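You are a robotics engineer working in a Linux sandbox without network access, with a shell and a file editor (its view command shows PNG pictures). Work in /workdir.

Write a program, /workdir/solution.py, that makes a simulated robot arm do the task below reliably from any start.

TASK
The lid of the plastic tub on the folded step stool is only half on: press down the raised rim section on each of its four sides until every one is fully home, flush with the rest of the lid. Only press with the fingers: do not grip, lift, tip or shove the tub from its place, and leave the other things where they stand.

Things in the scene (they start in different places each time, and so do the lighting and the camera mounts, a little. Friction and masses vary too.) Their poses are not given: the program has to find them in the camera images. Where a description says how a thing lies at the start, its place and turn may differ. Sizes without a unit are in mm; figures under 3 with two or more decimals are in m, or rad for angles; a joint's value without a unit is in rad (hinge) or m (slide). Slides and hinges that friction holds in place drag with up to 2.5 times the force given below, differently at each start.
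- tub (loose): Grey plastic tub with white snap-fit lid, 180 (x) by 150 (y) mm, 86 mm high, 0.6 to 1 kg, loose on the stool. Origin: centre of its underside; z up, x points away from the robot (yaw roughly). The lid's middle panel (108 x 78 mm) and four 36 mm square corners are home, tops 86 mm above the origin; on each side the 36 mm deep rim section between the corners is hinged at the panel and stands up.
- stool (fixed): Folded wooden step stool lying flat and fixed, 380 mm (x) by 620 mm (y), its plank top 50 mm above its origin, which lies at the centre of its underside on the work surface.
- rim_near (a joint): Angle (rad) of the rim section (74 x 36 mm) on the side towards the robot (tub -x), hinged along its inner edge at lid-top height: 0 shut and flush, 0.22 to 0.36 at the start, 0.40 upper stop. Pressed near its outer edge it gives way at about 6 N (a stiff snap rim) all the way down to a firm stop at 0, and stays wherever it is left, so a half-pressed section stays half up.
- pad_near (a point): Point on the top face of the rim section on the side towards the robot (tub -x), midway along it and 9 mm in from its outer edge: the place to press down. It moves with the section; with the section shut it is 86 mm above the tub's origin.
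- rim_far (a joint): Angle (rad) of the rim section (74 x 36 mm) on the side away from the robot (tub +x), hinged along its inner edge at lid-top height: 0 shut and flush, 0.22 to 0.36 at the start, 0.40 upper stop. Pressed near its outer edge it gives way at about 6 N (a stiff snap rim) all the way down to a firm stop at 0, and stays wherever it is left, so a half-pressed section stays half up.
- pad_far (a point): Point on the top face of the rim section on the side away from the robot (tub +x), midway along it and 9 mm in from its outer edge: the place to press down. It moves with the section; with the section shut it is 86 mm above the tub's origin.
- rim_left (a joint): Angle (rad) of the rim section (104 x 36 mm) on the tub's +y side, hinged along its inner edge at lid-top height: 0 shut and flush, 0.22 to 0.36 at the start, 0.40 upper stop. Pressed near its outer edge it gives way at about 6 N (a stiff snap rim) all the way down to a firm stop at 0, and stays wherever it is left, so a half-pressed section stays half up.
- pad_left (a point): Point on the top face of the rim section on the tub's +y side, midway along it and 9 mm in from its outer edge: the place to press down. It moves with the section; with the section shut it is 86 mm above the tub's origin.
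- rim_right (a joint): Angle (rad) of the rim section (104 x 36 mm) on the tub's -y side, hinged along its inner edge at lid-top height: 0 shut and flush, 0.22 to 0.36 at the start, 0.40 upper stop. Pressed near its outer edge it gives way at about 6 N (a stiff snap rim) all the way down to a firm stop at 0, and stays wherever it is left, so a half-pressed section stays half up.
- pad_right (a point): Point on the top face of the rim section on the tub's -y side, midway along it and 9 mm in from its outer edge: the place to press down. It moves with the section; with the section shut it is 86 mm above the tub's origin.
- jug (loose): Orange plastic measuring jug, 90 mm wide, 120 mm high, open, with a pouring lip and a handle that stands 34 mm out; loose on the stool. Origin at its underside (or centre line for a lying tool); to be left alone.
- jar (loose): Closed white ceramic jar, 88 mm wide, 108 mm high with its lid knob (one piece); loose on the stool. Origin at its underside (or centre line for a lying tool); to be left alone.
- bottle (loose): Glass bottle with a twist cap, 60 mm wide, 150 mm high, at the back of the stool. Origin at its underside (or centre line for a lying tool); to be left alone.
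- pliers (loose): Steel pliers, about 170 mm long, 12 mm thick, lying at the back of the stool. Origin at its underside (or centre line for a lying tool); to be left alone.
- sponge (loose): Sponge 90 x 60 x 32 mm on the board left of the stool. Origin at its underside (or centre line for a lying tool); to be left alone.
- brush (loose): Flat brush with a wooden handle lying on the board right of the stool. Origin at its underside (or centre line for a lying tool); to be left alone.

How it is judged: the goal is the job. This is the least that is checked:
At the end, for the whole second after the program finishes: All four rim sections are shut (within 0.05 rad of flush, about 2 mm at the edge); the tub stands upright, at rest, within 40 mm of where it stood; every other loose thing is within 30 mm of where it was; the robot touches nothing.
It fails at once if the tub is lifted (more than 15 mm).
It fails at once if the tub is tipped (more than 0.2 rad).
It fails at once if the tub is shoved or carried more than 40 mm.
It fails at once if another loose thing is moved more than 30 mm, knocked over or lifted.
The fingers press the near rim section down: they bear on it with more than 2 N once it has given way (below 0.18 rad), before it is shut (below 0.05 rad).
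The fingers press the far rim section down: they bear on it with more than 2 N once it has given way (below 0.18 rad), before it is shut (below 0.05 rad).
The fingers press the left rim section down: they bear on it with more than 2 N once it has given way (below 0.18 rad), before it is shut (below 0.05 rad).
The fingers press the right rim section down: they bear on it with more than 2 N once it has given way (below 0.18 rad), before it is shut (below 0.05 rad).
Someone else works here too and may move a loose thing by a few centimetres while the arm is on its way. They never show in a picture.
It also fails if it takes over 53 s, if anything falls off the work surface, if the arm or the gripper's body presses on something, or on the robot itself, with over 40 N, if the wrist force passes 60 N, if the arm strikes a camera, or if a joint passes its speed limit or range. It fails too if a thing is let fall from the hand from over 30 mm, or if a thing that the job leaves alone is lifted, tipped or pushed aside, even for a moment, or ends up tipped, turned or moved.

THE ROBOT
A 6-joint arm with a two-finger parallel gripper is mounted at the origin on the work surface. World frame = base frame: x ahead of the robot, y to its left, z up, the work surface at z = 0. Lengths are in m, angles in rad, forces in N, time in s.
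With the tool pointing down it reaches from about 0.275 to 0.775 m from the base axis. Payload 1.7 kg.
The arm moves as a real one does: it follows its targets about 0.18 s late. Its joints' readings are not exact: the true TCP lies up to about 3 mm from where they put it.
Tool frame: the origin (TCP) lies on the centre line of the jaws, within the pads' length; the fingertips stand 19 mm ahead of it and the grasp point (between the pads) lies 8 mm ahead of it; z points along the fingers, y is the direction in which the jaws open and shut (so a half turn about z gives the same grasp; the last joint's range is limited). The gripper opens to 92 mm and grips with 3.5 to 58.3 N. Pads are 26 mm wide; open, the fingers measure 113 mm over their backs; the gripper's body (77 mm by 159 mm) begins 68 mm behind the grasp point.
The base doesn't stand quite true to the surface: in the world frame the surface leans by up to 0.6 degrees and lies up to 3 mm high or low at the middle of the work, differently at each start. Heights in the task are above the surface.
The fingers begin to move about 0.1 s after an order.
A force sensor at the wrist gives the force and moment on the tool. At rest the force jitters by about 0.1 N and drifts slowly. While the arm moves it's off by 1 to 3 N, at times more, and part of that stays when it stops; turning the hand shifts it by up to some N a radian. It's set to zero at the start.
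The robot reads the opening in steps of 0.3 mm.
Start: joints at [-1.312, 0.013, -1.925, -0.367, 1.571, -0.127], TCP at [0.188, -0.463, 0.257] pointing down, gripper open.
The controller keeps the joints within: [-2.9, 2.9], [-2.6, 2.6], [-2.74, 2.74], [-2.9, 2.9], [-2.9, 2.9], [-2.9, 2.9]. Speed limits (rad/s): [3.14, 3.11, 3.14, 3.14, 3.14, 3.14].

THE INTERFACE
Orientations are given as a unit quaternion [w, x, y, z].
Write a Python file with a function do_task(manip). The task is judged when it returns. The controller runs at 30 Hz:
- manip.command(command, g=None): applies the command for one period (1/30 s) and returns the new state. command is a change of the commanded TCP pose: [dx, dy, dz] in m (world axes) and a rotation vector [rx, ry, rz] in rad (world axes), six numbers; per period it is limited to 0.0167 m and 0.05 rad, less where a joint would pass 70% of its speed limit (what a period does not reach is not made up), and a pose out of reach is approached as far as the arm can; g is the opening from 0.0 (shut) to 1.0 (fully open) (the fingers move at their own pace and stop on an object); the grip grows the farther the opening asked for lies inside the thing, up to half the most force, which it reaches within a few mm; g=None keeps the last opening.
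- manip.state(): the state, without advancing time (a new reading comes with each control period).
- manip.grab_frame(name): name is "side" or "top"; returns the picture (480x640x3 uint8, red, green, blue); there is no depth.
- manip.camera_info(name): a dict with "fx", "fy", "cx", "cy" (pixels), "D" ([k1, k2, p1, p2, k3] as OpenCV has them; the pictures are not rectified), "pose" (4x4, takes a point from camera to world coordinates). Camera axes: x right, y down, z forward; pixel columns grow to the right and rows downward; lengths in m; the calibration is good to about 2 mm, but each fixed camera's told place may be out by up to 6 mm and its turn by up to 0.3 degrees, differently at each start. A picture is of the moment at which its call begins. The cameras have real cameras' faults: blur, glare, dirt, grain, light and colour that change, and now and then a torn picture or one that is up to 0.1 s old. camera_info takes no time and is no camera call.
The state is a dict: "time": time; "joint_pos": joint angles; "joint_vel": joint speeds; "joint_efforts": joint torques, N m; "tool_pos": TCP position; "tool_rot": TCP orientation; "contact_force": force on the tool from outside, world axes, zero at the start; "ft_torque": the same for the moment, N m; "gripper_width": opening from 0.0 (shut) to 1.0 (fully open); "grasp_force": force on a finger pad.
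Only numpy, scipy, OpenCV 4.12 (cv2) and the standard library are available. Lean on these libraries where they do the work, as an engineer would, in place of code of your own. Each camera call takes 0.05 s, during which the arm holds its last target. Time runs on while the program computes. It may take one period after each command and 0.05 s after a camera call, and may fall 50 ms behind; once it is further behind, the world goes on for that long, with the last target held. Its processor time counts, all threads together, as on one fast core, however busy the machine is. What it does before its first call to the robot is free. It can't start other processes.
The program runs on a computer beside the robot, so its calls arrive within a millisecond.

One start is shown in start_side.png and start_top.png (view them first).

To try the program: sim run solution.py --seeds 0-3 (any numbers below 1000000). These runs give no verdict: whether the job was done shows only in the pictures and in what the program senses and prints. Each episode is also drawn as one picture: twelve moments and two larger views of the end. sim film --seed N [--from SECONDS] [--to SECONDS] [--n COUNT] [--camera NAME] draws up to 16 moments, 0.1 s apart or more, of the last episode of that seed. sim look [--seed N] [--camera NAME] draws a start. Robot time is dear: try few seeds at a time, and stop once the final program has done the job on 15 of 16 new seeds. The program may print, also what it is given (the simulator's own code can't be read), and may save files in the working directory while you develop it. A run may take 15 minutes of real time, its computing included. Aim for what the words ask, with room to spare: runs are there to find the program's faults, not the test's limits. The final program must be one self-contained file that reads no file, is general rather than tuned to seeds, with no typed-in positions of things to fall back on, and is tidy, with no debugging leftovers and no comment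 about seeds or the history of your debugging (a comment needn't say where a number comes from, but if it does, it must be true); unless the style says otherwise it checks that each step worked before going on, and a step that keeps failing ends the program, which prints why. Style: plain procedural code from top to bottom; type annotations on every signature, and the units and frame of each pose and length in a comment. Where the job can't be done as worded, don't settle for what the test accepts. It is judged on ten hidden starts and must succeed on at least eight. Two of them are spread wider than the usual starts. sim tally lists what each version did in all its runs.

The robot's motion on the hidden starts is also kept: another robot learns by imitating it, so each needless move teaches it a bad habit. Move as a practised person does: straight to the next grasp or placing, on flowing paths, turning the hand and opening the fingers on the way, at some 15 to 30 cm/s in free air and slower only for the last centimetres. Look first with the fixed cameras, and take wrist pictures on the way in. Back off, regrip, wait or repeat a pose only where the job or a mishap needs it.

View /workdir/start_side.png

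View /workdir/start_top.png

```bash
cd /workdir; ls -la; sim --help; nproc; python3 -c "import cv2,scipy,sys;print(cv2.__version__,scipy.__version__,sys.version)"
```

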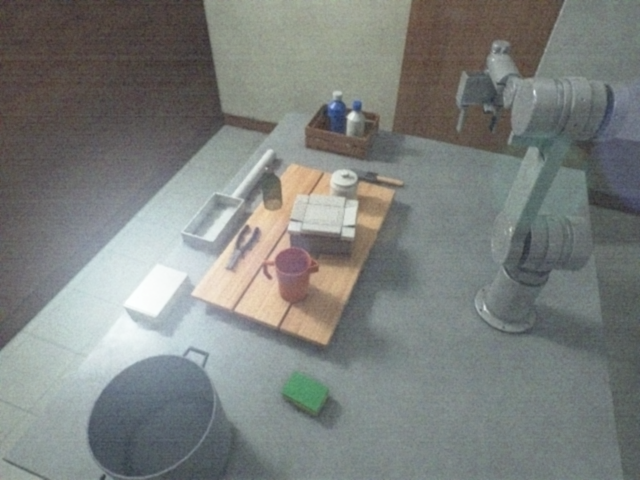

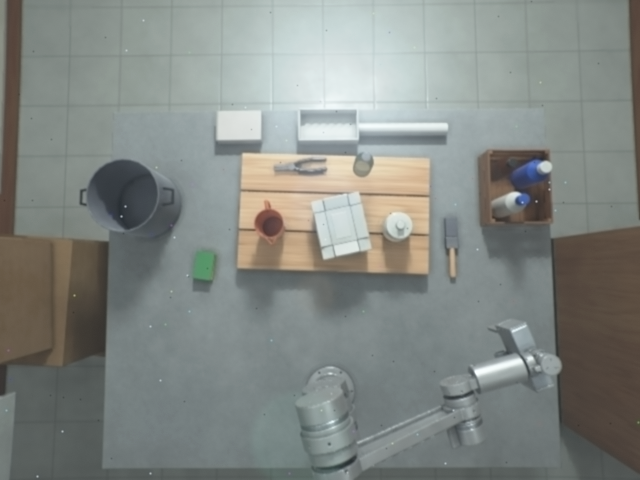

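```text
total 680
drwxr-xr-x  3 agent agent   4096 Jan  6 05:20 .
drwxr-xr-x 23 root  root    4096 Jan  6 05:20 ..
drwxr-xr-x  2 agent agent   4096 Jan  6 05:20 pics
-rw-r--r--  1 agent agent 399947 Jan  1  1970 start_side.png
-rw-r--r--  1 agent agent 281379 Jan  1  1970 start_top.png
usage: sim [-h] {run,look,film,tally} ...

positional arguments:
  {run,look,film,tally}

options:
  -h, --help            show this help message and exit
4
4.12.0 1.16.1 3.13.15 (main, Aug  5 2026, 12:25:43) [GCC 15.3.0]
```

```bash
cd /workdir; sim run --help; sim look --help; sim film --help; ls pics; mkdir -p d
cat > grab.py <<'E'
import numpy as np, pickle, time, os
def do_task(manip):
    o={'s':manip.state()}
    for c in ('top','side'):
        o[c+'_i']=manip.camera_info(c)
        o[c]=[manip.grab_frame(c) for _ in range(4)]
    print(o['s'],o['top_i'],o['side_i'])
    pickle.dump(o,open('d/g_%d.pkl'%time.time_ns(),'wb'))
E
sim run grab.py --seeds 0-3; ls d pics
```

```text
usage: sim run [-h] [--seeds SEEDS] [--film] program

positional arguments:
  program

options:
  -h, --help     show this help message and exit
  --seeds SEEDS
  --film
usage: sim look [-h] [--seed SEED] [--camera CAMERA]

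options:
  -h, --help       show this help message and exit
  --seed SEED
  --camera CAMERA
usage: sim film [-h] [--seed SEED] [--from START] [--to STOP] [--n N]
                [--camera CAMERA]

options:
  -h, --help       show this help message and exit
  --seed SEED
  --from START
  --to STOP
  --n N
  --camera CAMERA
seed 0: ran (1.7 s)
  peaks (forces smoothed over 0.04 s; joint_speed as a share of its limit): {'wrist_N': 0.03, 'joint_speed': 0.0}
  printed:
    {'time': 0.0, 'joint_pos': array([-1.31181422,  0.0132852 , -1.92597777, -0.36719677,  1.57080032,
           -0.12684051]), 'joint_vel': array([ 8.06409020e-04, -3.86402899e-04, -1.41197350e-03, -4.28837055e-06,
           -1.22028802e-03,  2.28669699e-05]), 'joint_efforts': array([-2.50543544e-02, -1.32719980e+01,  1.55383585e+01, -3.19185477e+00,
           -4.25464314e-03,  6.07887966e-03]), 'tool_pos': array([ 0.18809154, -0.46302066,  0.25697385]), 'tool_rot': array([-4.19845914e-04,  8.29554354e-01, -5.58425618e-01, -4.76314031e-04]), 'contact_force': array([0., 0., 0.]), 'ft_torque': array([-3.76679504e-05, -5.30000096e-04,  3.20602570e-04]), 'grasp_force': 0.0, 'gripper_width': 0.9998259734609528} {'fx': 423.28, 'fy': 423.28, 'cx': 319.5, 'cy': 239.5, 'D': array([-0.05,  0.06,  0.  ,  0.  ,  0.  ]), 'pose': array([[-0.00734945, -0.99626035,  0.08608891,  0.40223045],
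           [-0.99996537,  0.00765832,  0.00325807,  0.00581004],
           [-0.00390518, -0.08606199, -0.99628213,  1.39431126],
           [ 0.        ,  0.        ,  0.        ,  1.        ]])} {'fx': 423.28, 'fy': 423.28, 'cx': 319.5, 'cy': 239.5, 'D': array([-0.05,  0.06,  0.  ,  0.  ,  0.  ]), 'pose': array([[-0.93719273, -0.25182021,  0.24136355,  0.23742716],
           [-0.34857655,  0.65071953, -0.67458023,  0.78297415],
           [ 0.01281295, -0.71634536, -0.69762824,  0.90586173],
           [ 0.        ,  0.        ,  0.        ,  1.        ]])}
seed 1: ran (1.7 s)
  peaks (forces smoothed over 0.04 s; joint_speed as a share of its limit): {'wrist_N': 0.02, 'joint_speed': 0.0}
  printed:
    {'time': 0.0, 'joint_pos': array([-1.31180027,  0.01330443, -1.92601288, -0.36721521,  1.57080367,
           -0.12679051]), 'joint_vel': array([-0.00030659,  0.00038123, -0.00095086, -0.00047567,  0.00161256,
            0.00128258]), 'joint_efforts': array([  0.12095887, -13.35448745,  13.1143057 ,  -3.18670152,
             0.02067579,   0.0143904 ]), 'tool_pos': array([ 0.18809675, -0.46301067,  0.25695072]), 'tool_rot': array([-4.32923440e-04,  8.29544278e-01, -5.58440565e-01, -4.88730349e-04]), 'contact_force': array([0., 0., 0.]), 'ft_torque': array([0.006143  , 0.0040951 , 0.00231475]), 'grasp_force': 0.0, 'gripper_width': 0.9998259734609528} {'fx': 423.28, 'fy': 423.28, 'cx': 319.5, 'cy': 239.5, 'D': array([-0.05,  0.06,  0.  ,  0.  ,  0.  ]), 'pose': array([[-2.01374802e-02, -9.96051557e-01,  8.64625775e-02,
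             3.96189411e-01],
           [-9.99794331e-01,  2.02698750e-02,  6.53484759e-04,
             2.49181765e-02],
           [-2.40349015e-03, -8.64316353e-02, -9.96254885e-01,
             1.41356893e+00],
           [ 0.00000000e+00,  0.00000000e+00,  0.00000000e+00,
             1.00000000e+00]])} {'fx': 423.28, 'fy': 423.28, 'cx': 319.5, 'cy': 239.5, 'D': array([-0.05,  0.06,  0.  ,  0.  ,  0.  ]), 'pose': array([[-0.94840287, -0.21714045,  0.23104548,  0.24440924],
           [-0.31698524,  0.6659617 , -0.67528911,  0.80283414],
           [-0.00723486, -0.71368414, -0.7004303 ,  0.91494166],
           [ 0.        ,  0.        ,  0.        ,  1.        ]])}
seed 2: ran (1.7 s)
  peaks (forces smoothed over 0.04 s; joint_speed as a share of its limit): {'wrist_N': 0.01, 'joint_speed': 0.0}
  printed:
    {'time': 0.0, 'joint_pos': array([-1.31176831,  0.01330289, -1.92600126, -0.36719824,  1.57078543,
           -0.12677509]), 'joint_vel': array([-5.24147394e-04, -7.70146038e-04,  6.80390098e-04, -2.33765562e-05,
            7.62973334e-04, -8.77023974e-04]), 'joint_efforts': array([-6.04101351e-02, -1.32922067e+01,  1.31278752e+01, -3.19293820e+00,
           -4.73208612e-03, -1.11636132e-02]), 'tool_pos': array([ 0.18810799, -0.46300583,  0.25695382]), 'tool_rot': array([-4.27299705e-04,  8.29548900e-01, -5.58433697e-01, -4.96179737e-04]), 'contact_force': array([0., 0., 0.]), 'ft_torque': array([-9.43020578e-05,  8.92444051e-04,  6.72986215e-04]), 'grasp_force': 0.0, 'gripper_width': 0.9998259734609528} {'fx': 423.28, 'fy': 423.28, 'cx': 319.5, 'cy': 239.5, 'D': array([-0.05,  0.06,  0.  ,  0.  ,  0.  ]), 'pose': array([[ 0.01455052, -0.99556147,  0.09298198,  0.39341832],
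           [-0.99976117, -0.01600206, -0.01488444,  0.03126239],
           [ 0.01630627, -0.0927432 , -0.99555653,  1.41736138],
           [ 0.        ,  0.        ,  0.        ,  1.        ]])} {'fx': 423.28, 'fy': 423.28, 'cx': 319.5, 'cy': 239.5, 'D': array([-0.05,  0.06,  0.  ,  0.  ,  0.  ]), 'pose': array([[-0.9370116 , -0.24354798,  0.25038699,  0.23146592],
           [-0.34929033,  0.65814116, -0.66696813,  0.79976289],
           [-0.00235124, -0.71241462, -0.70175485,  0.93940702],
           [ 0.        ,  0.        ,  0.        ,  1.        ]])}
seed 3: ran (1.7 s)
  peaks (forces smoothed over 0.04 s; joint_speed as a share of its limit): {'wrist_N': 0.02, 'joint_speed': 0.0}
  printed:
    {'time': 0.0, 'joint_pos': array([-1.31178424,  0.01330211, -1.92602022, -0.36719954,  1.57083295,
           -0.12680033]), 'joint_vel': array([-0.00072708,  0.00054561, -0.00022619,  0.00138433,  0.00012179,
           -0.00040676]), 'joint_efforts': array([-1.39958827e-01, -1.34109663e+01,  1.30975086e+01, -3.17151251e+00,
           -3.25947002e-03, -2.37583089e-03]), 'tool_pos': array([ 0.18810856, -0.46300076,  0.25694515]), 'tool_rot': array([-4.50746044e-04,  8.29551484e-01, -5.58429848e-01, -4.86863160e-04]), 'contact_force': array([0., 0., 0.]), 'ft_torque': array([-0.00483604,  0.00075746,  0.00368664]), 'grasp_force': 0.0, 'gripper_width': 0.9998259734609528} {'fx': 423.28, 'fy': 423.28, 'cx': 319.5, 'cy': 239.5, 'D': array([-0.05,  0.06,  0.  ,  0.  ,  0.  ]), 'pose': array([[ 0.02347276, -0.99699089,  0.0738796 ,  0.39487412],
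           [-0.99967709, -0.02268793,  0.0114446 ,  0.02022034],
           [-0.00973399, -0.07412438, -0.9972015 ,  1.41557982],
           [ 0.        ,  0.        ,  0.        ,  1.        ]])} {'fx': 423.28, 'fy': 423.28, 'cx': 319.5, 'cy': 239.5, 'D': array([-0.05,  0.06,  0.  ,  0.  ,  0.  ]), 'pose': array([[-0.94116075, -0.22544413,  0.25177647,  0.20790272],
           [-0.33795299,  0.63234196, -0.69708782,  0.80927364],
           [-0.00205447, -0.74116031, -0.67132494,  0.89659333],
           [ 0.        ,  0.        ,  0.        ,  1.        ]])}
4 run
d:
g_1799212873825647118.pkl
g_1799212874256049312.pkl
g_1799212874415309653.pkl
g_1799212875104143212.pkl

pics:
```

```bash
cd /workdir; sed -i '/print/d' grab.py; sim run grab.py --seeds 4-11 | grep -c ran; cat > view.py <<'E'
import pickle,glob,cv2,numpy as np
fs=sorted(glob.glob('d/g_*.pkl'))
def proj(P,i):
    T=np.linalg.inv(i['pose']);K=np.array([[i['fx'],0,i['cx']],[0,i['fy'],i['cy']],[0,0,1]])
    return cv2.projectPoints(P.reshape(-1,3),cv2.Rodrigues(T[:3,:3])[0],T[:3,3],K,i['D'])[0].reshape(-1,2)
for c in('top','side'):
  ims=[]
  for f in fs:
    o=pickle.load(open(f,'rb'))
    u,v=proj(np.array([.5,0,.12]),o[c+'_i'])[0].astype(int)
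    im=o[c][0][v-70:v+70,u-100:u+100,::-1]
    ims.append(cv2.resize(im,None,fx=2.5,fy=2.5,interpolation=cv2.INTER_CUBIC))
  cv2.imwrite(f'd/{c}.png',np.vstack([np.hstack(ims[i:i+3]) for i in range(0,12,3)]))
E
python3 view.py; ls . pics
```

View /workdir/d/top.png

View /workdir/d/side.png

```text
8
.:
d
grab.py
pics
start_side.png
start_top.png
view.py

pics:
```

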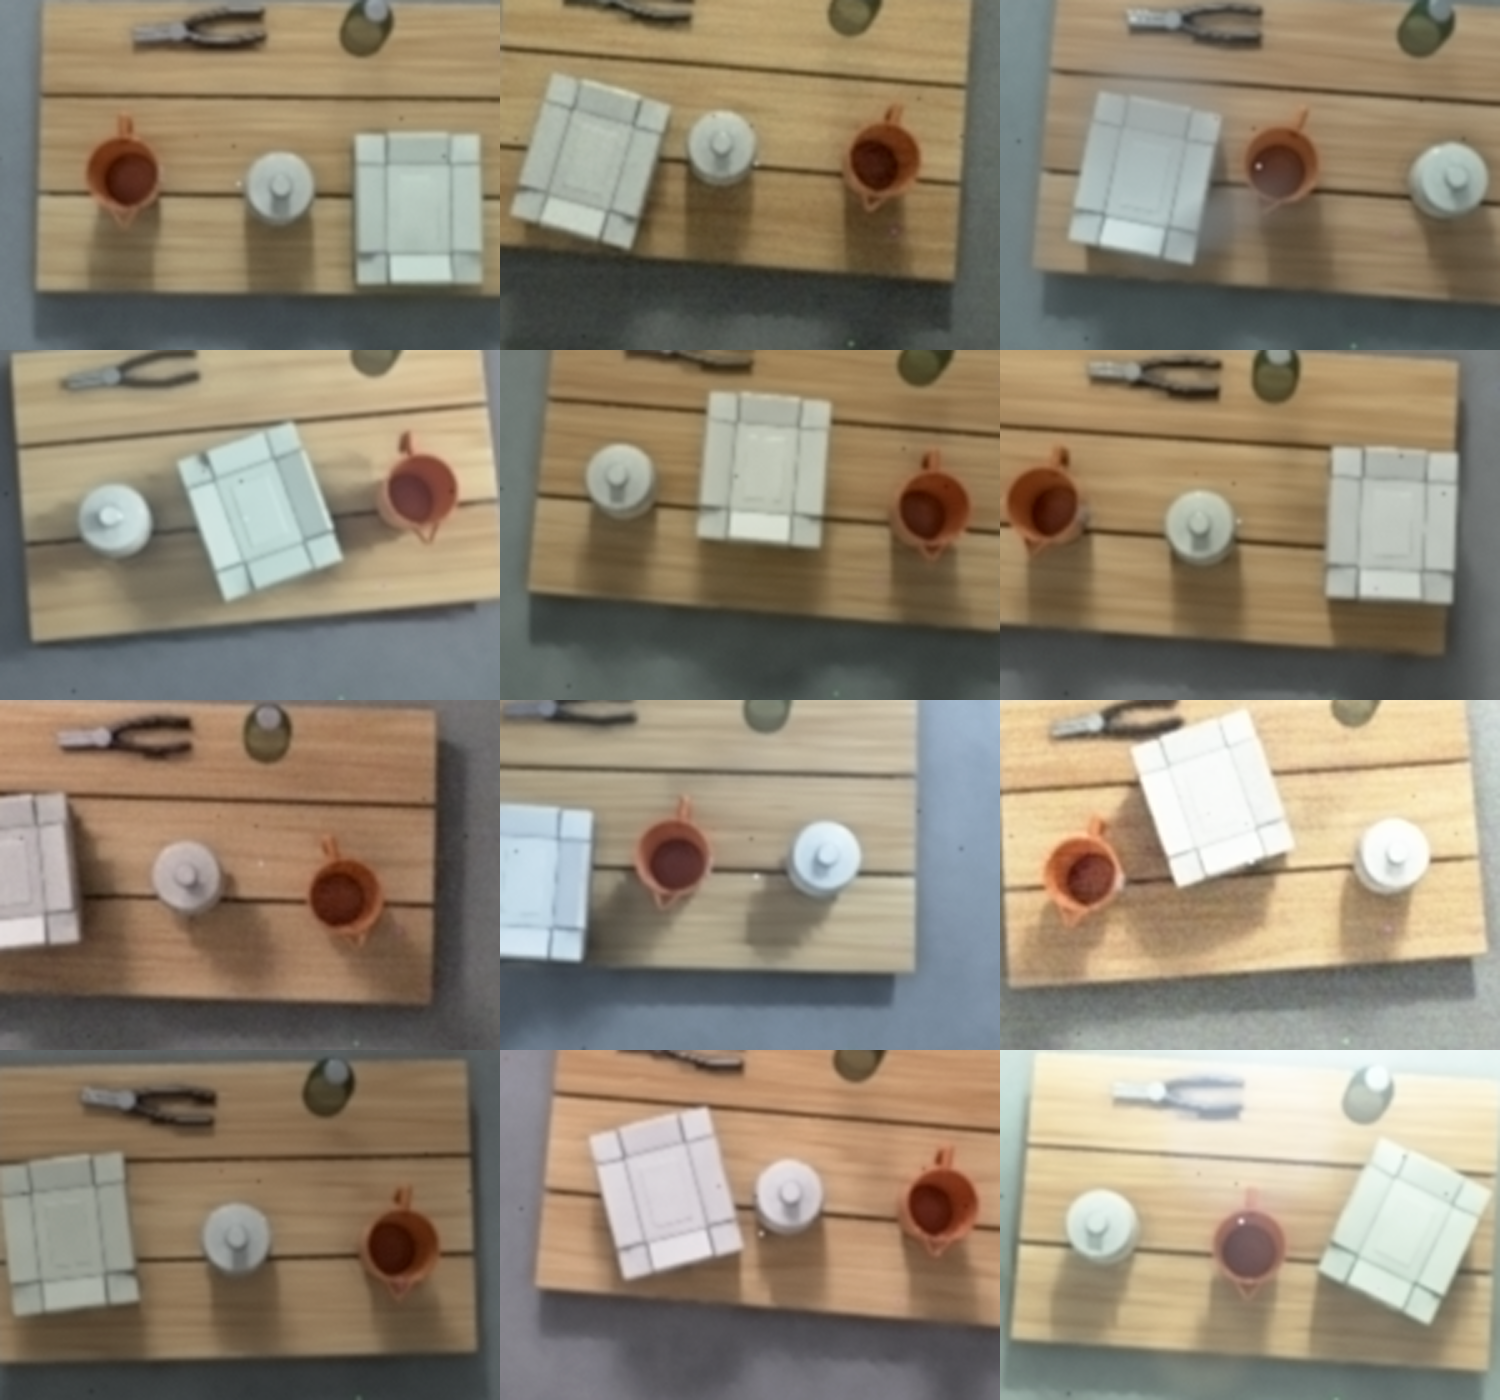

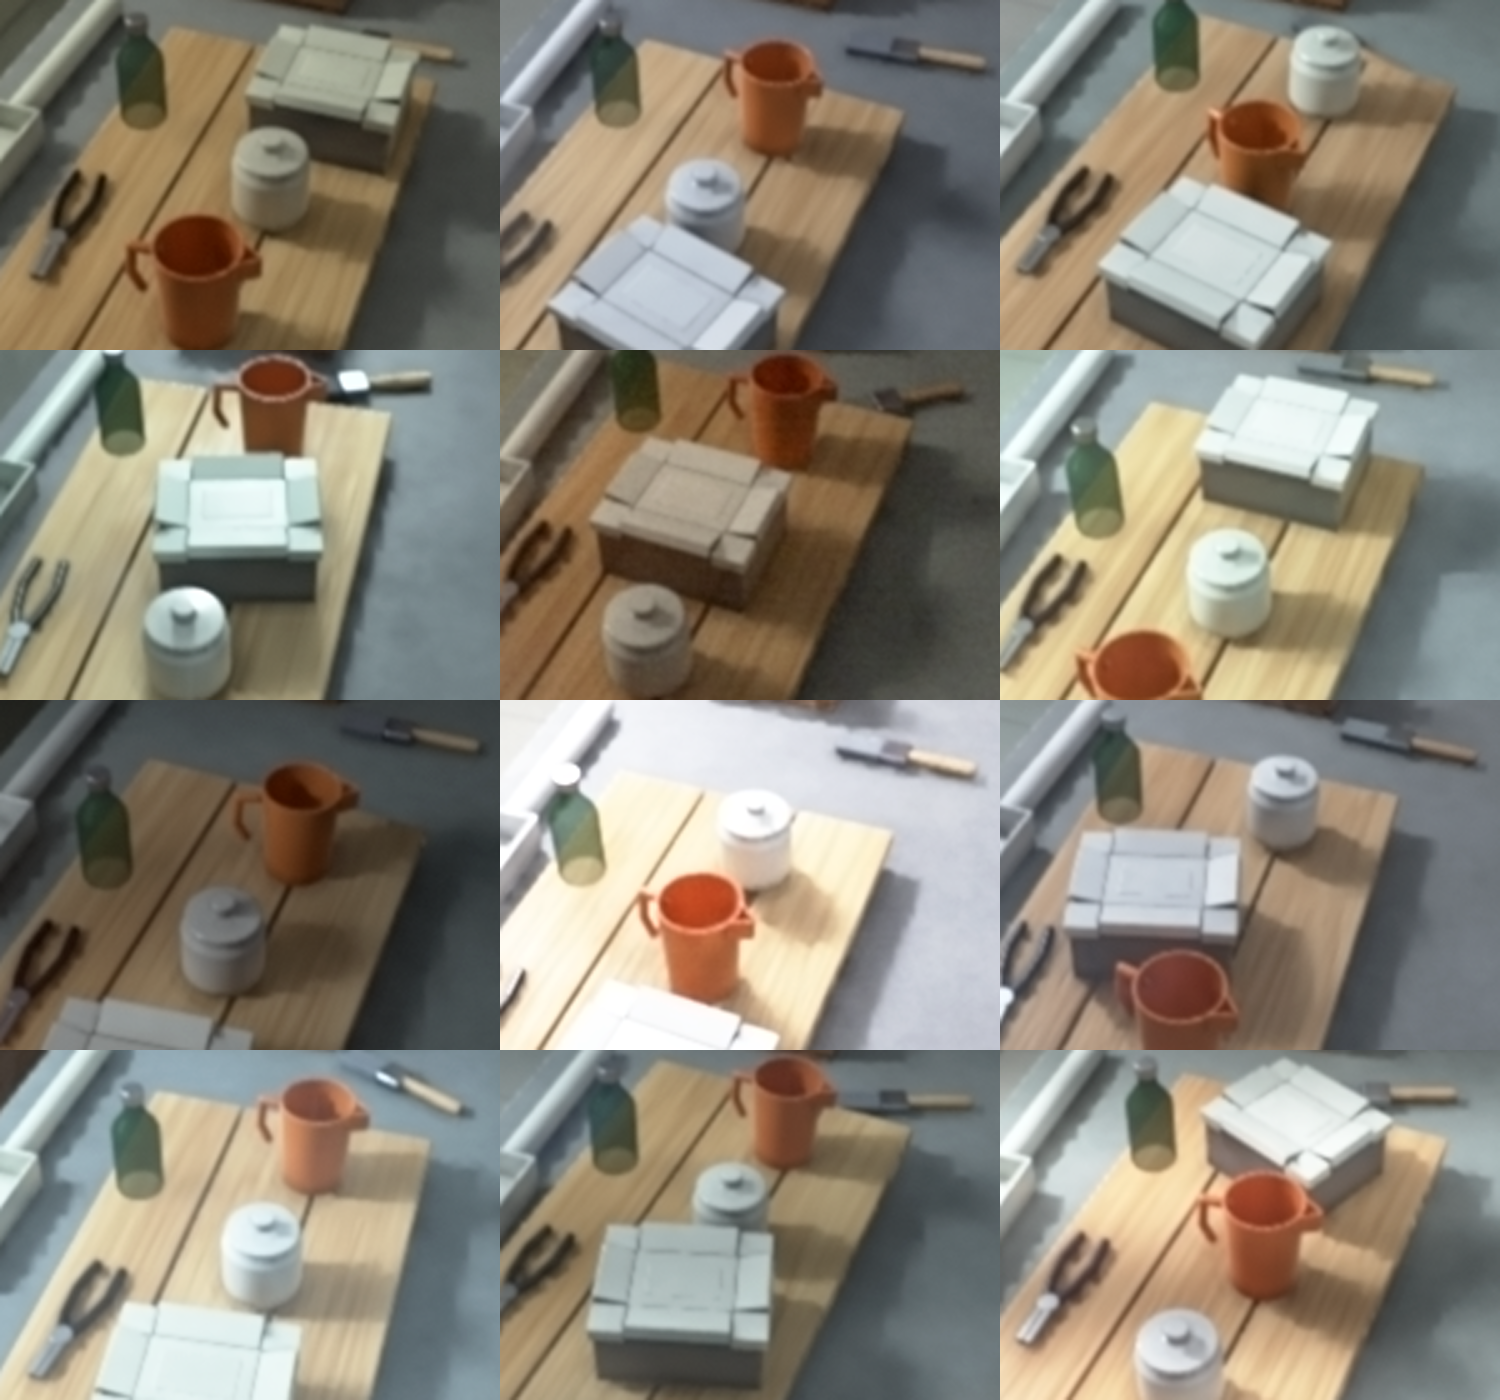

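```bash
cd /workdir; cat > v2.py <<'E'
import pickle,glob,cv2,numpy as np
fs=sorted(glob.glob('d/g_*.pkl'))
def proj(P,i):
    T=np.linalg.inv(i['pose']);K=np.array([[i['fx'],0,i['cx']],[0,i['fy'],i['cy']],[0,0,1]])
    return cv2.projectPoints(P.reshape(-1,3),cv2.Rodrigues(T[:3,:3])[0],T[:3,3],K,i['D'])[0].reshape(-1,2)
def rect(im,i,c,yaw,h,res):
    a=np.arange(-h[0],h[0]+1)*res;b=np.arange(-h[1],h[1]+1)*res
    X,Y=np.meshgrid(a,b,indexing='ij');cs,sn=np.cos(yaw),np.sin(yaw)
    P=np.stack([c[0]+cs*X-sn*Y,c[1]+sn*X+cs*Y,X*0+.136],-1)
    m=proj(P,i).reshape(X.shape+(2,)).astype('f')
    return cv2.remap(im,m,None,cv2.INTER_CUBIC)
T=np.zeros((71,61),'f');T[5:66,5:56]=1
out=[]
for f in fs:
    o=pickle.load(open(f,'rb'));best=(-1,)
    im=np.median(o['top'],0).astype('uint8');sd=np.median(o['side'],0).astype('uint8')
    for yaw in np.arange(-.6,.61,.03):
        r=rect(im,o['top_i'],(.5,0),yaw,(90,130),.003)[...,2].astype('f')
        _,m,_,l=cv2.minMaxLoc(cv2.matchTemplate(r,T,cv2.TM_CCOEFF_NORMED))
        x,y=(l[1]+35-90)*.003,(l[0]+30-130)*.003
        if m>best[0]:best=(m,.5+np.cos(yaw)*x-np.sin(yaw)*y,np.sin(yaw)*x+np.cos(yaw)*y,yaw)
    print(np.round(best,3))
    p=[]
    for I,c in((im,'top'),(sd,'side')):
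        r=rect(I,o[c+'_i'],best[1:3],best[3],(160,150),.0008)[...,::-1].copy()
        for x in(-90,-54,54,90):
            for y in(-75,-39,39,75):cv2.circle(r,(150+round(y/.8),160+round(x/.8)),1,(0,0,255),-1)
        p.append(r)
    out.append(np.hstack(p))
cv2.imwrite('d/r.png',np.vstack([np.hstack(out[i:i+3]) for i in range(0,12,3)]))
E
python3 v2.py
```

View /workdir/d/r.png

```text
[ 0.888  0.467 -0.202  0.03 ]
[ 0.872  0.517  0.198 -0.27 ]
[ 0.858  0.502  0.131 -0.18 ]
[ 0.879  0.518 -0.007  0.3  ]
[ 0.892  0.571 -0.015 -0.09 ]
[ 0.91   0.51  -0.168 -0.03 ]
[0.874 0.501 0.296 0.12 ]
[ 0.923  0.499  0.277 -0.06 ]
[0.887 0.599 0.046 0.3  ]
[0.883 0.487 0.226 0.15 ]
[0.909 0.539 0.107 0.27 ]
[ 0.861  0.494 -0.184 -0.45 ]
```

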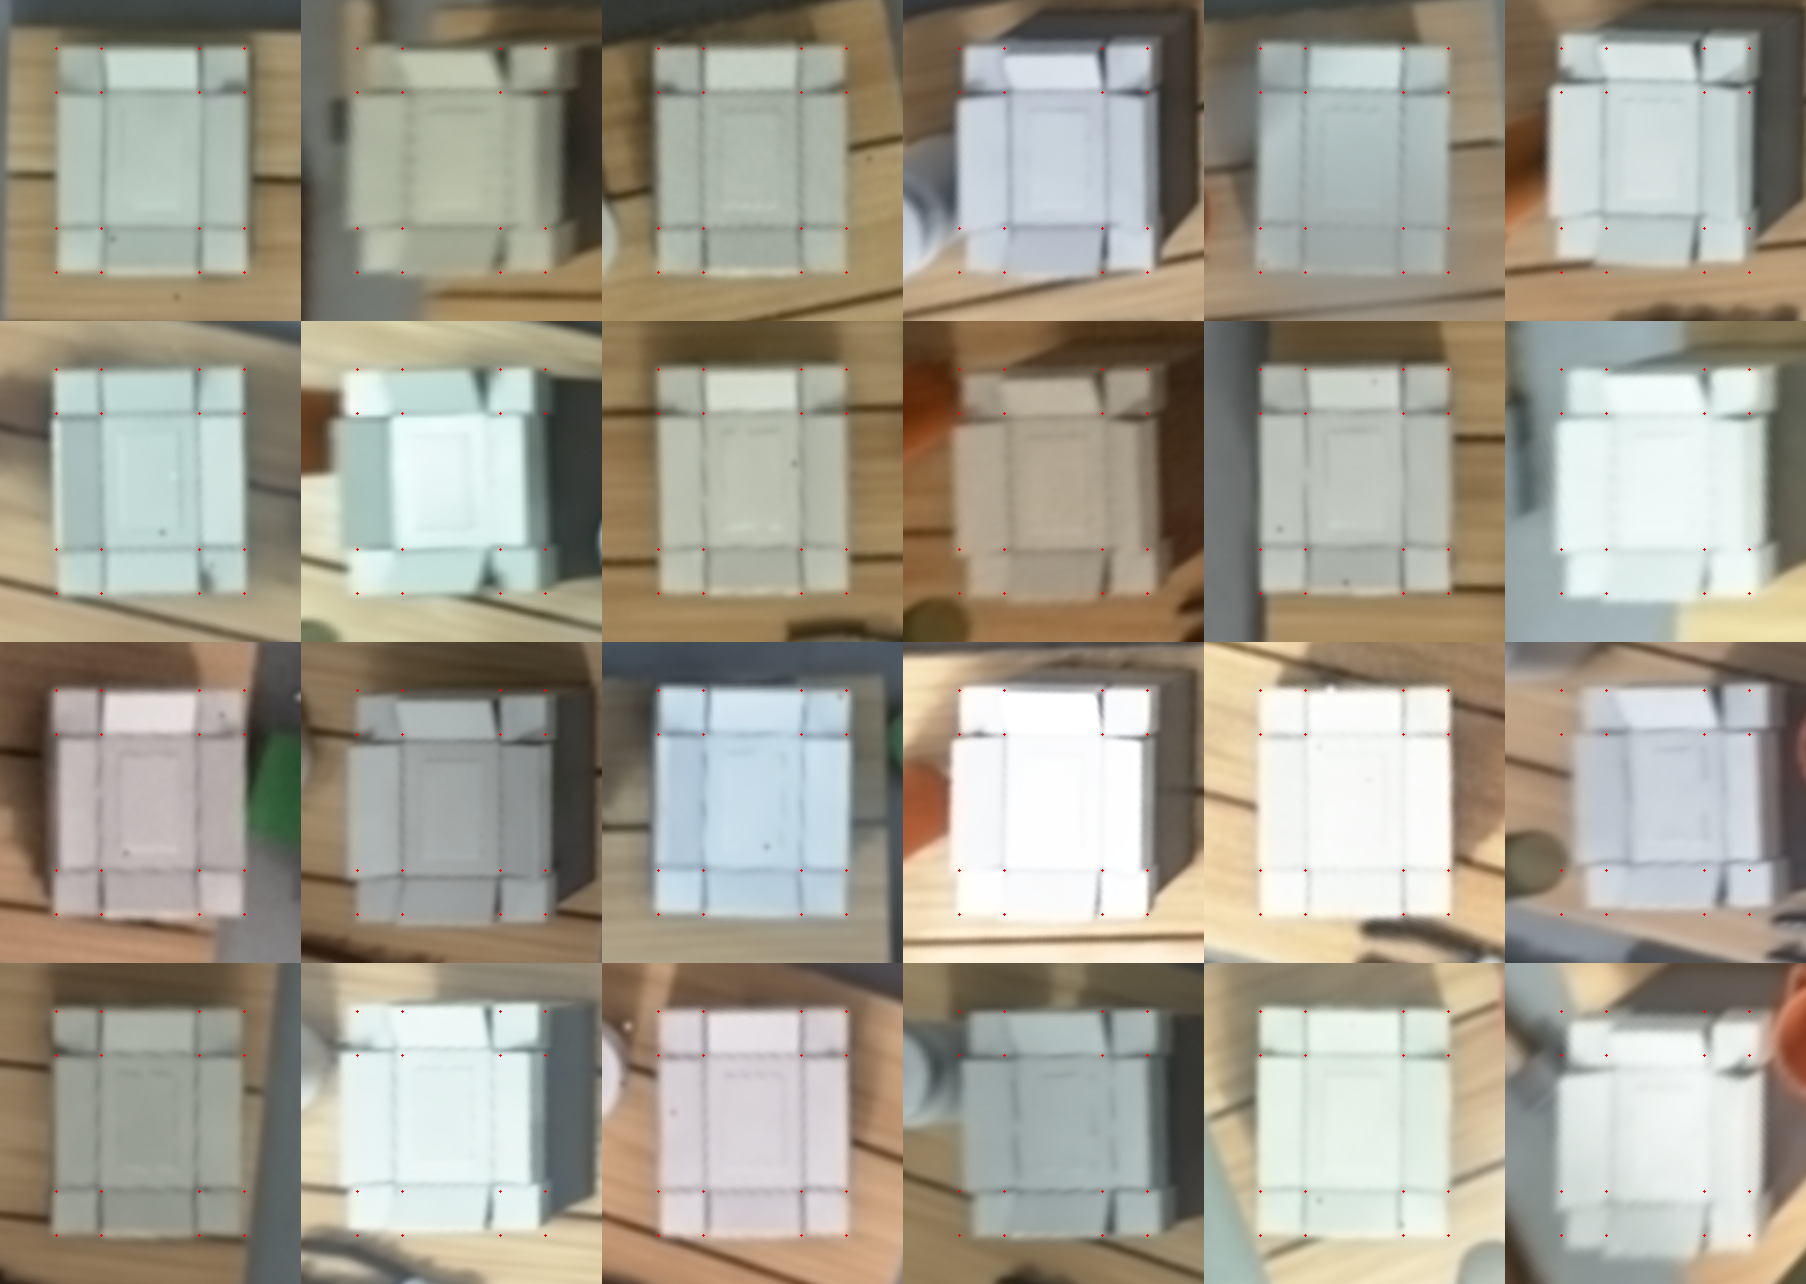

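```bash
cd /workdir; cat > vis.py <<'E'
import cv2
import numpy as np
LID_Z = 0.050 + 0.086
LID_HALF = np.array([0.090, 0.075])
PANEL_HALF = np.array([0.054, 0.039])
SKIRT = 0.014
RIM_RISE = 0.010

def turn(yaw):
    return np.array([[np.cos(yaw), -np.sin(yaw)], [np.sin(yaw), np.cos(yaw)]])

def rectify(image, camera, pose, half, step):
    axes = turn(pose[2])
    corner = pose[:2] - axes @ (half * step)
    plane = np.array([[*(axes[:, 1] * step), 0, 0], [*(axes[:, 0] * step), 0, 0], [*corner, LID_Z, 1]]).T
    to_camera = (np.linalg.inv(camera["pose"]) @ plane)[:3]
    k = np.array([[camera["fx"], 0, camera["cx"]], [0, camera["fy"], camera["cy"]], [0, 0, 1]])
    size = (2 * int(half[1]) + 1, 2 * int(half[0]) + 1)
    maps = cv2.initUndistortRectifyMap(k, camera["D"], np.linalg.inv(to_camera), np.eye(3), size, cv2.CV_32FC1)
    return cv2.remap(image, *maps, cv2.INTER_LINEAR, borderMode=cv2.BORDER_REPLICATE)

def lid_marks(camera, pose):
    eye = camera["pose"][:3, 3]
    view = turn(pose[2]).T @ (eye[:2] - pose[:2])
    marks = []
    for axis in (0, 1):
        for sign in (-1, 1):
            for along in np.arange(-LID_HALF[1 - axis] + 0.009, LID_HALF[1 - axis] - 0.005, 0.012):
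                on_rim = abs(along) < PANEL_HALF[1 - axis]
                p = np.empty(2)
                p[axis], p[1 - axis] = sign * LID_HALF[axis], along
                height = RIM_RISE * on_rim - SKIRT * (sign * view[axis] > LID_HALF[axis])
                marks.append((axis, -sign, p + (p - view) * height / (eye[2] - LID_Z - height)))
                p = p.copy()
                p[axis] = sign * PANEL_HALF[axis]
                marks.append((2 + axis, 0.7, p))
    return marks

def score_map(image, camera, pose, reach, step):
    border = np.ceil((LID_HALF + 0.03) / step).astype(int)
    span = np.ceil(np.broadcast_to(reach, 2) / step).astype(int)
    flat = cv2.GaussianBlur(rectify(image, camera, pose, border + span, step), (0, 0), 0.002 / step)
    gx, gy = (cv2.Sobel(flat, -1, *d, scale=0.001 / (8 * step)) for d in ((0, 1), (1, 0)))
    cx, cy = (cv2.Sobel(flat, -1, *d, scale=(0.001 / step) ** 2 / 4) for d in ((0, 2), (2, 0)))
    slope = cv2.magnitude(gx, gy) + 0.02
    bend = cv2.magnitude(cx, cy) + 0.002 + 0.3 * (slope - 0.02)
    layers = (gx / slope, gy / slope, cx / bend, cy / bend)
    marks = lid_marks(camera, pose)
    total = np.zeros(2 * span + 1, np.float32)
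    for layer, weight, point in marks:
        r, c = border + np.round(point / step).astype(int)
        total += weight * layers[layer][r:r + total.shape[0], c:c + total.shape[1]]
    return total / len(marks), span

def search(image, camera, guess, reach, yaws, step):
    best, found = -np.inf, guess
    for yaw in guess[2] + yaws:
        scores, span = score_map(image, camera, np.array([*guess[:2], yaw]), reach, step)
        _, score, _, (c, r) = cv2.minMaxLoc(scores)
        if score > best:
            best, found = score, np.array([*(guess[:2] + turn(yaw) @ (([r, c] - span) * step)), yaw])
    return found, best

def prep(frame):
    return np.log(frame[..., 2].astype(np.float32) + 10)
E
cat > t1.py <<'E'
from vis import *
import pickle,glob,time
np.set_printoptions(precision=3,suppress=True,linewidth=200)
cv2.setNumThreads(1)
for f in sorted(glob.glob('d/g_*.pkl')):
    o=pickle.load(open(f,'rb'))
    t=time.time();im=prep(o['top'][0])
    p,s=search(im,o['top_i'],np.array([.52,0,0]),(.33,.45),np.arange(-.9,.91,.075),.003);t1=time.time()-t
    # runner-up
    ru=0
    for yaw in np.arange(-.9,.91,.075):
        S,sp=score_map(im,o['top_i'],np.array([.52,0,yaw]),(.33,.45),.003)
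        r,c=(turn(yaw).T@(p[:2]-[.52,0])/.003+sp).astype(int);S[max(r-15,0):r+15,max(c-15,0):c+15]=0;ru=max(ru,S.max())
    print(p,round(s,2),round(ru,2),round(t1,2))
    for c in('top','side'):
      L=[]
      for fr in o[c]:
        t=time.time();im=prep(fr)
        q,s=search(im,o[c+'_i'],p,.06,np.arange(-.3,.31,.075),.003)
        q,s=search(im,o[c+'_i'],q,.006,np.arange(-.04,.041,.02),.0015)
        L.append(f'{(q-p)*[1000,1000,1]} {s:.2f}')
      print('   ',c,*L,round(time.time()-t,3))
E
python3 t1.py
```

```text
[ 0.466 -0.201 -0.   ] 0.53 0.25 0.13
    top [1.47 1.53 0.02] 0.57 [1.47 1.53 0.02] 0.56 [1.47 1.53 0.02] 0.56 [1.47 1.53 0.02] 0.57 0.017
    side [1.47 4.53 0.02] 0.45 [1.47 4.53 0.02] 0.45 [1.47 4.53 0.02] 0.45 [1.47 4.53 0.02] 0.45 0.018
[ 0.518  0.195 -0.3  ] 0.51 0.28 0.13
    top [-1.055  1.841  0.035] 0.58 [-1.055  1.841  0.035] 0.58 [0.393 1.448 0.035] 0.58 [-1.448  0.393  0.035] 0.58 0.019
    side [-0.109  6.242  0.035] 0.54 [-0.109  6.242  0.035] 0.54 [-0.109  6.242  0.035] 0.54 [-0.109  6.242  0.035] 0.53 0.018
[ 0.501  0.131 -0.225] 0.48 0.25 0.12
    top [-0.305 -1.469  0.02 ] 0.52 [-0.305 -1.469  0.02 ] 0.52 [-0.305 -1.469  0.02 ] 0.52 [-0.305 -1.469  0.02 ] 0.52 0.018
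    side [-7.992 -1.31   0.04 ] 0.55 [-7.992 -1.31   0.04 ] 0.54 [-7.992 -1.31   0.04 ] 0.54 [-7.992 -1.31   0.04 ] 0.54 0.018
[ 0.519 -0.007  0.3  ] 0.5 0.26 0.13
    top [-0.952 -1.896  0.02 ] 0.56 [-0.952 -1.896  0.02 ] 0.56 [-0.952 -1.896  0.02 ] 0.56 [-0.952 -1.896  0.02 ] 0.56 0.018
    side [  3.074 -10.04    0.02 ] 0.35 [  3.074 -10.04    0.02 ] 0.36 [  3.074 -10.04    0.02 ] 0.35 [  3.074 -10.04    0.02 ] 0.33 0.019
[ 0.57  -0.016 -0.075] 0.57 0.3 0.12
    top [0.112 1.496 0.   ] 0.58 [0.112 1.496 0.   ] 0.58 [0.112 1.496 0.   ] 0.58 [0.112 1.496 0.   ] 0.58 0.02
    side [4.856 4.178 0.02 ] 0.52 [4.853 4.118 0.02 ] 0.51 [4.853 4.118 0.02 ] 0.52 [4.853 4.118 0.02 ] 0.52 0.02
[ 0.508 -0.168 -0.   ] 0.54 0.3 0.12
    top [ 0.    0.   -0.02] 0.58 [ 0.    0.   -0.02] 0.58 [ 0.    0.   -0.02] 0.58 [ 0.    0.   -0.02] 0.58 0.018
    side [ 4.47  4.47 -0.02] 0.42 [ 4.47  4.47 -0.02] 0.42 [ 4.47  4.47 -0.02] 0.43 [ 4.47  4.47 -0.02] 0.42 0.017
[0.503 0.295 0.15 ] 0.54 0.3 0.14
    top [-1.487 -0.194 -0.02 ] 0.59 [-1.487 -0.194 -0.02 ] 0.59 [-1.487 -0.194 -0.02 ] 0.59 [-1.487 -0.194 -0.02 ] 0.59 0.019
    side [ 4.2    2.122 -0.02 ] 0.57 [ 4.2    2.122 -0.02 ] 0.56 [ 4.2    2.122 -0.02 ] 0.56 [ 4.2    2.122 -0.02 ] 0.57 0.017
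[ 0.499  0.278 -0.075] 0.53 0.3 0.12
    top [-0.112 -1.496  0.   ] 0.57 [-0.112 -1.496  0.   ] 0.57 [-0.112 -1.496  0.   ] 0.57 [-0.112 -1.496  0.   ] 0.57 0.018
    side [ 1.271 -3.104  0.   ] 0.44 [ 1.271 -3.104  0.   ] 0.48 [ 1.271 -3.104  0.   ] 0.48 [ 1.271 -3.104  0.   ] 0.48 0.017
[0.6   0.047 0.3  ] 0.51 0.26 0.14
    top [-1.433 -0.443  0.   ] 0.52 [-1.433 -0.443  0.   ] 0.52 [0. 0. 0.] 0.52 [-1.433 -0.443  0.   ] 0.52 0.018
    side [-9.213 14.453  0.02 ] 0.46 [-9.213 14.453  0.02 ] 0.46 [-9.213 14.453  0.02 ] 0.44 [-9.213 14.453  0.02 ] 0.46 0.018
[0.486 0.222 0.15 ] 0.55 0.29 0.14
    top [0. 0. 0.] 0.56 [0. 0. 0.] 0.56 [0. 0. 0.] 0.56 [0. 0. 0.] 0.56 0.019
    side [-2.294 -4.898  0.   ] 0.49 [-2.294 -4.898  0.   ] 0.46 [-2.294 -4.898  0.   ] 0.47 [-2.294 -4.898  0.   ] 0.49 0.019
[0.539 0.11  0.3  ] 0.55 0.27 0.13
    top [-1.027 -1.856 -0.02 ] 0.60 [-1.027 -1.856 -0.02 ] 0.60 [-1.027 -1.856 -0.02 ] 0.60 [-1.027 -1.856 -0.02 ] 0.60 0.019
    side [-1.773  5.732 -0.02 ] 0.51 [-1.773  5.732 -0.02 ] 0.52 [-1.773  5.732 -0.02 ] 0.52 [-1.773  5.732 -0.02 ] 0.51 0.019
[ 0.494 -0.184 -0.45 ] 0.5 0.22 0.13
    top [0. 0. 0.] 0.52 [ 0.    0.   -0.02] 0.51 [0. 0. 0.] 0.43 [0. 0. 0.] 0.54 0.02
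    side [12.064  0.836  0.   ] 0.40 [11.398 -0.475 -0.02 ] 0.37 [12.064  0.836  0.   ] 0.42 [12.078  0.862 -0.02 ] 0.40 0.018
```

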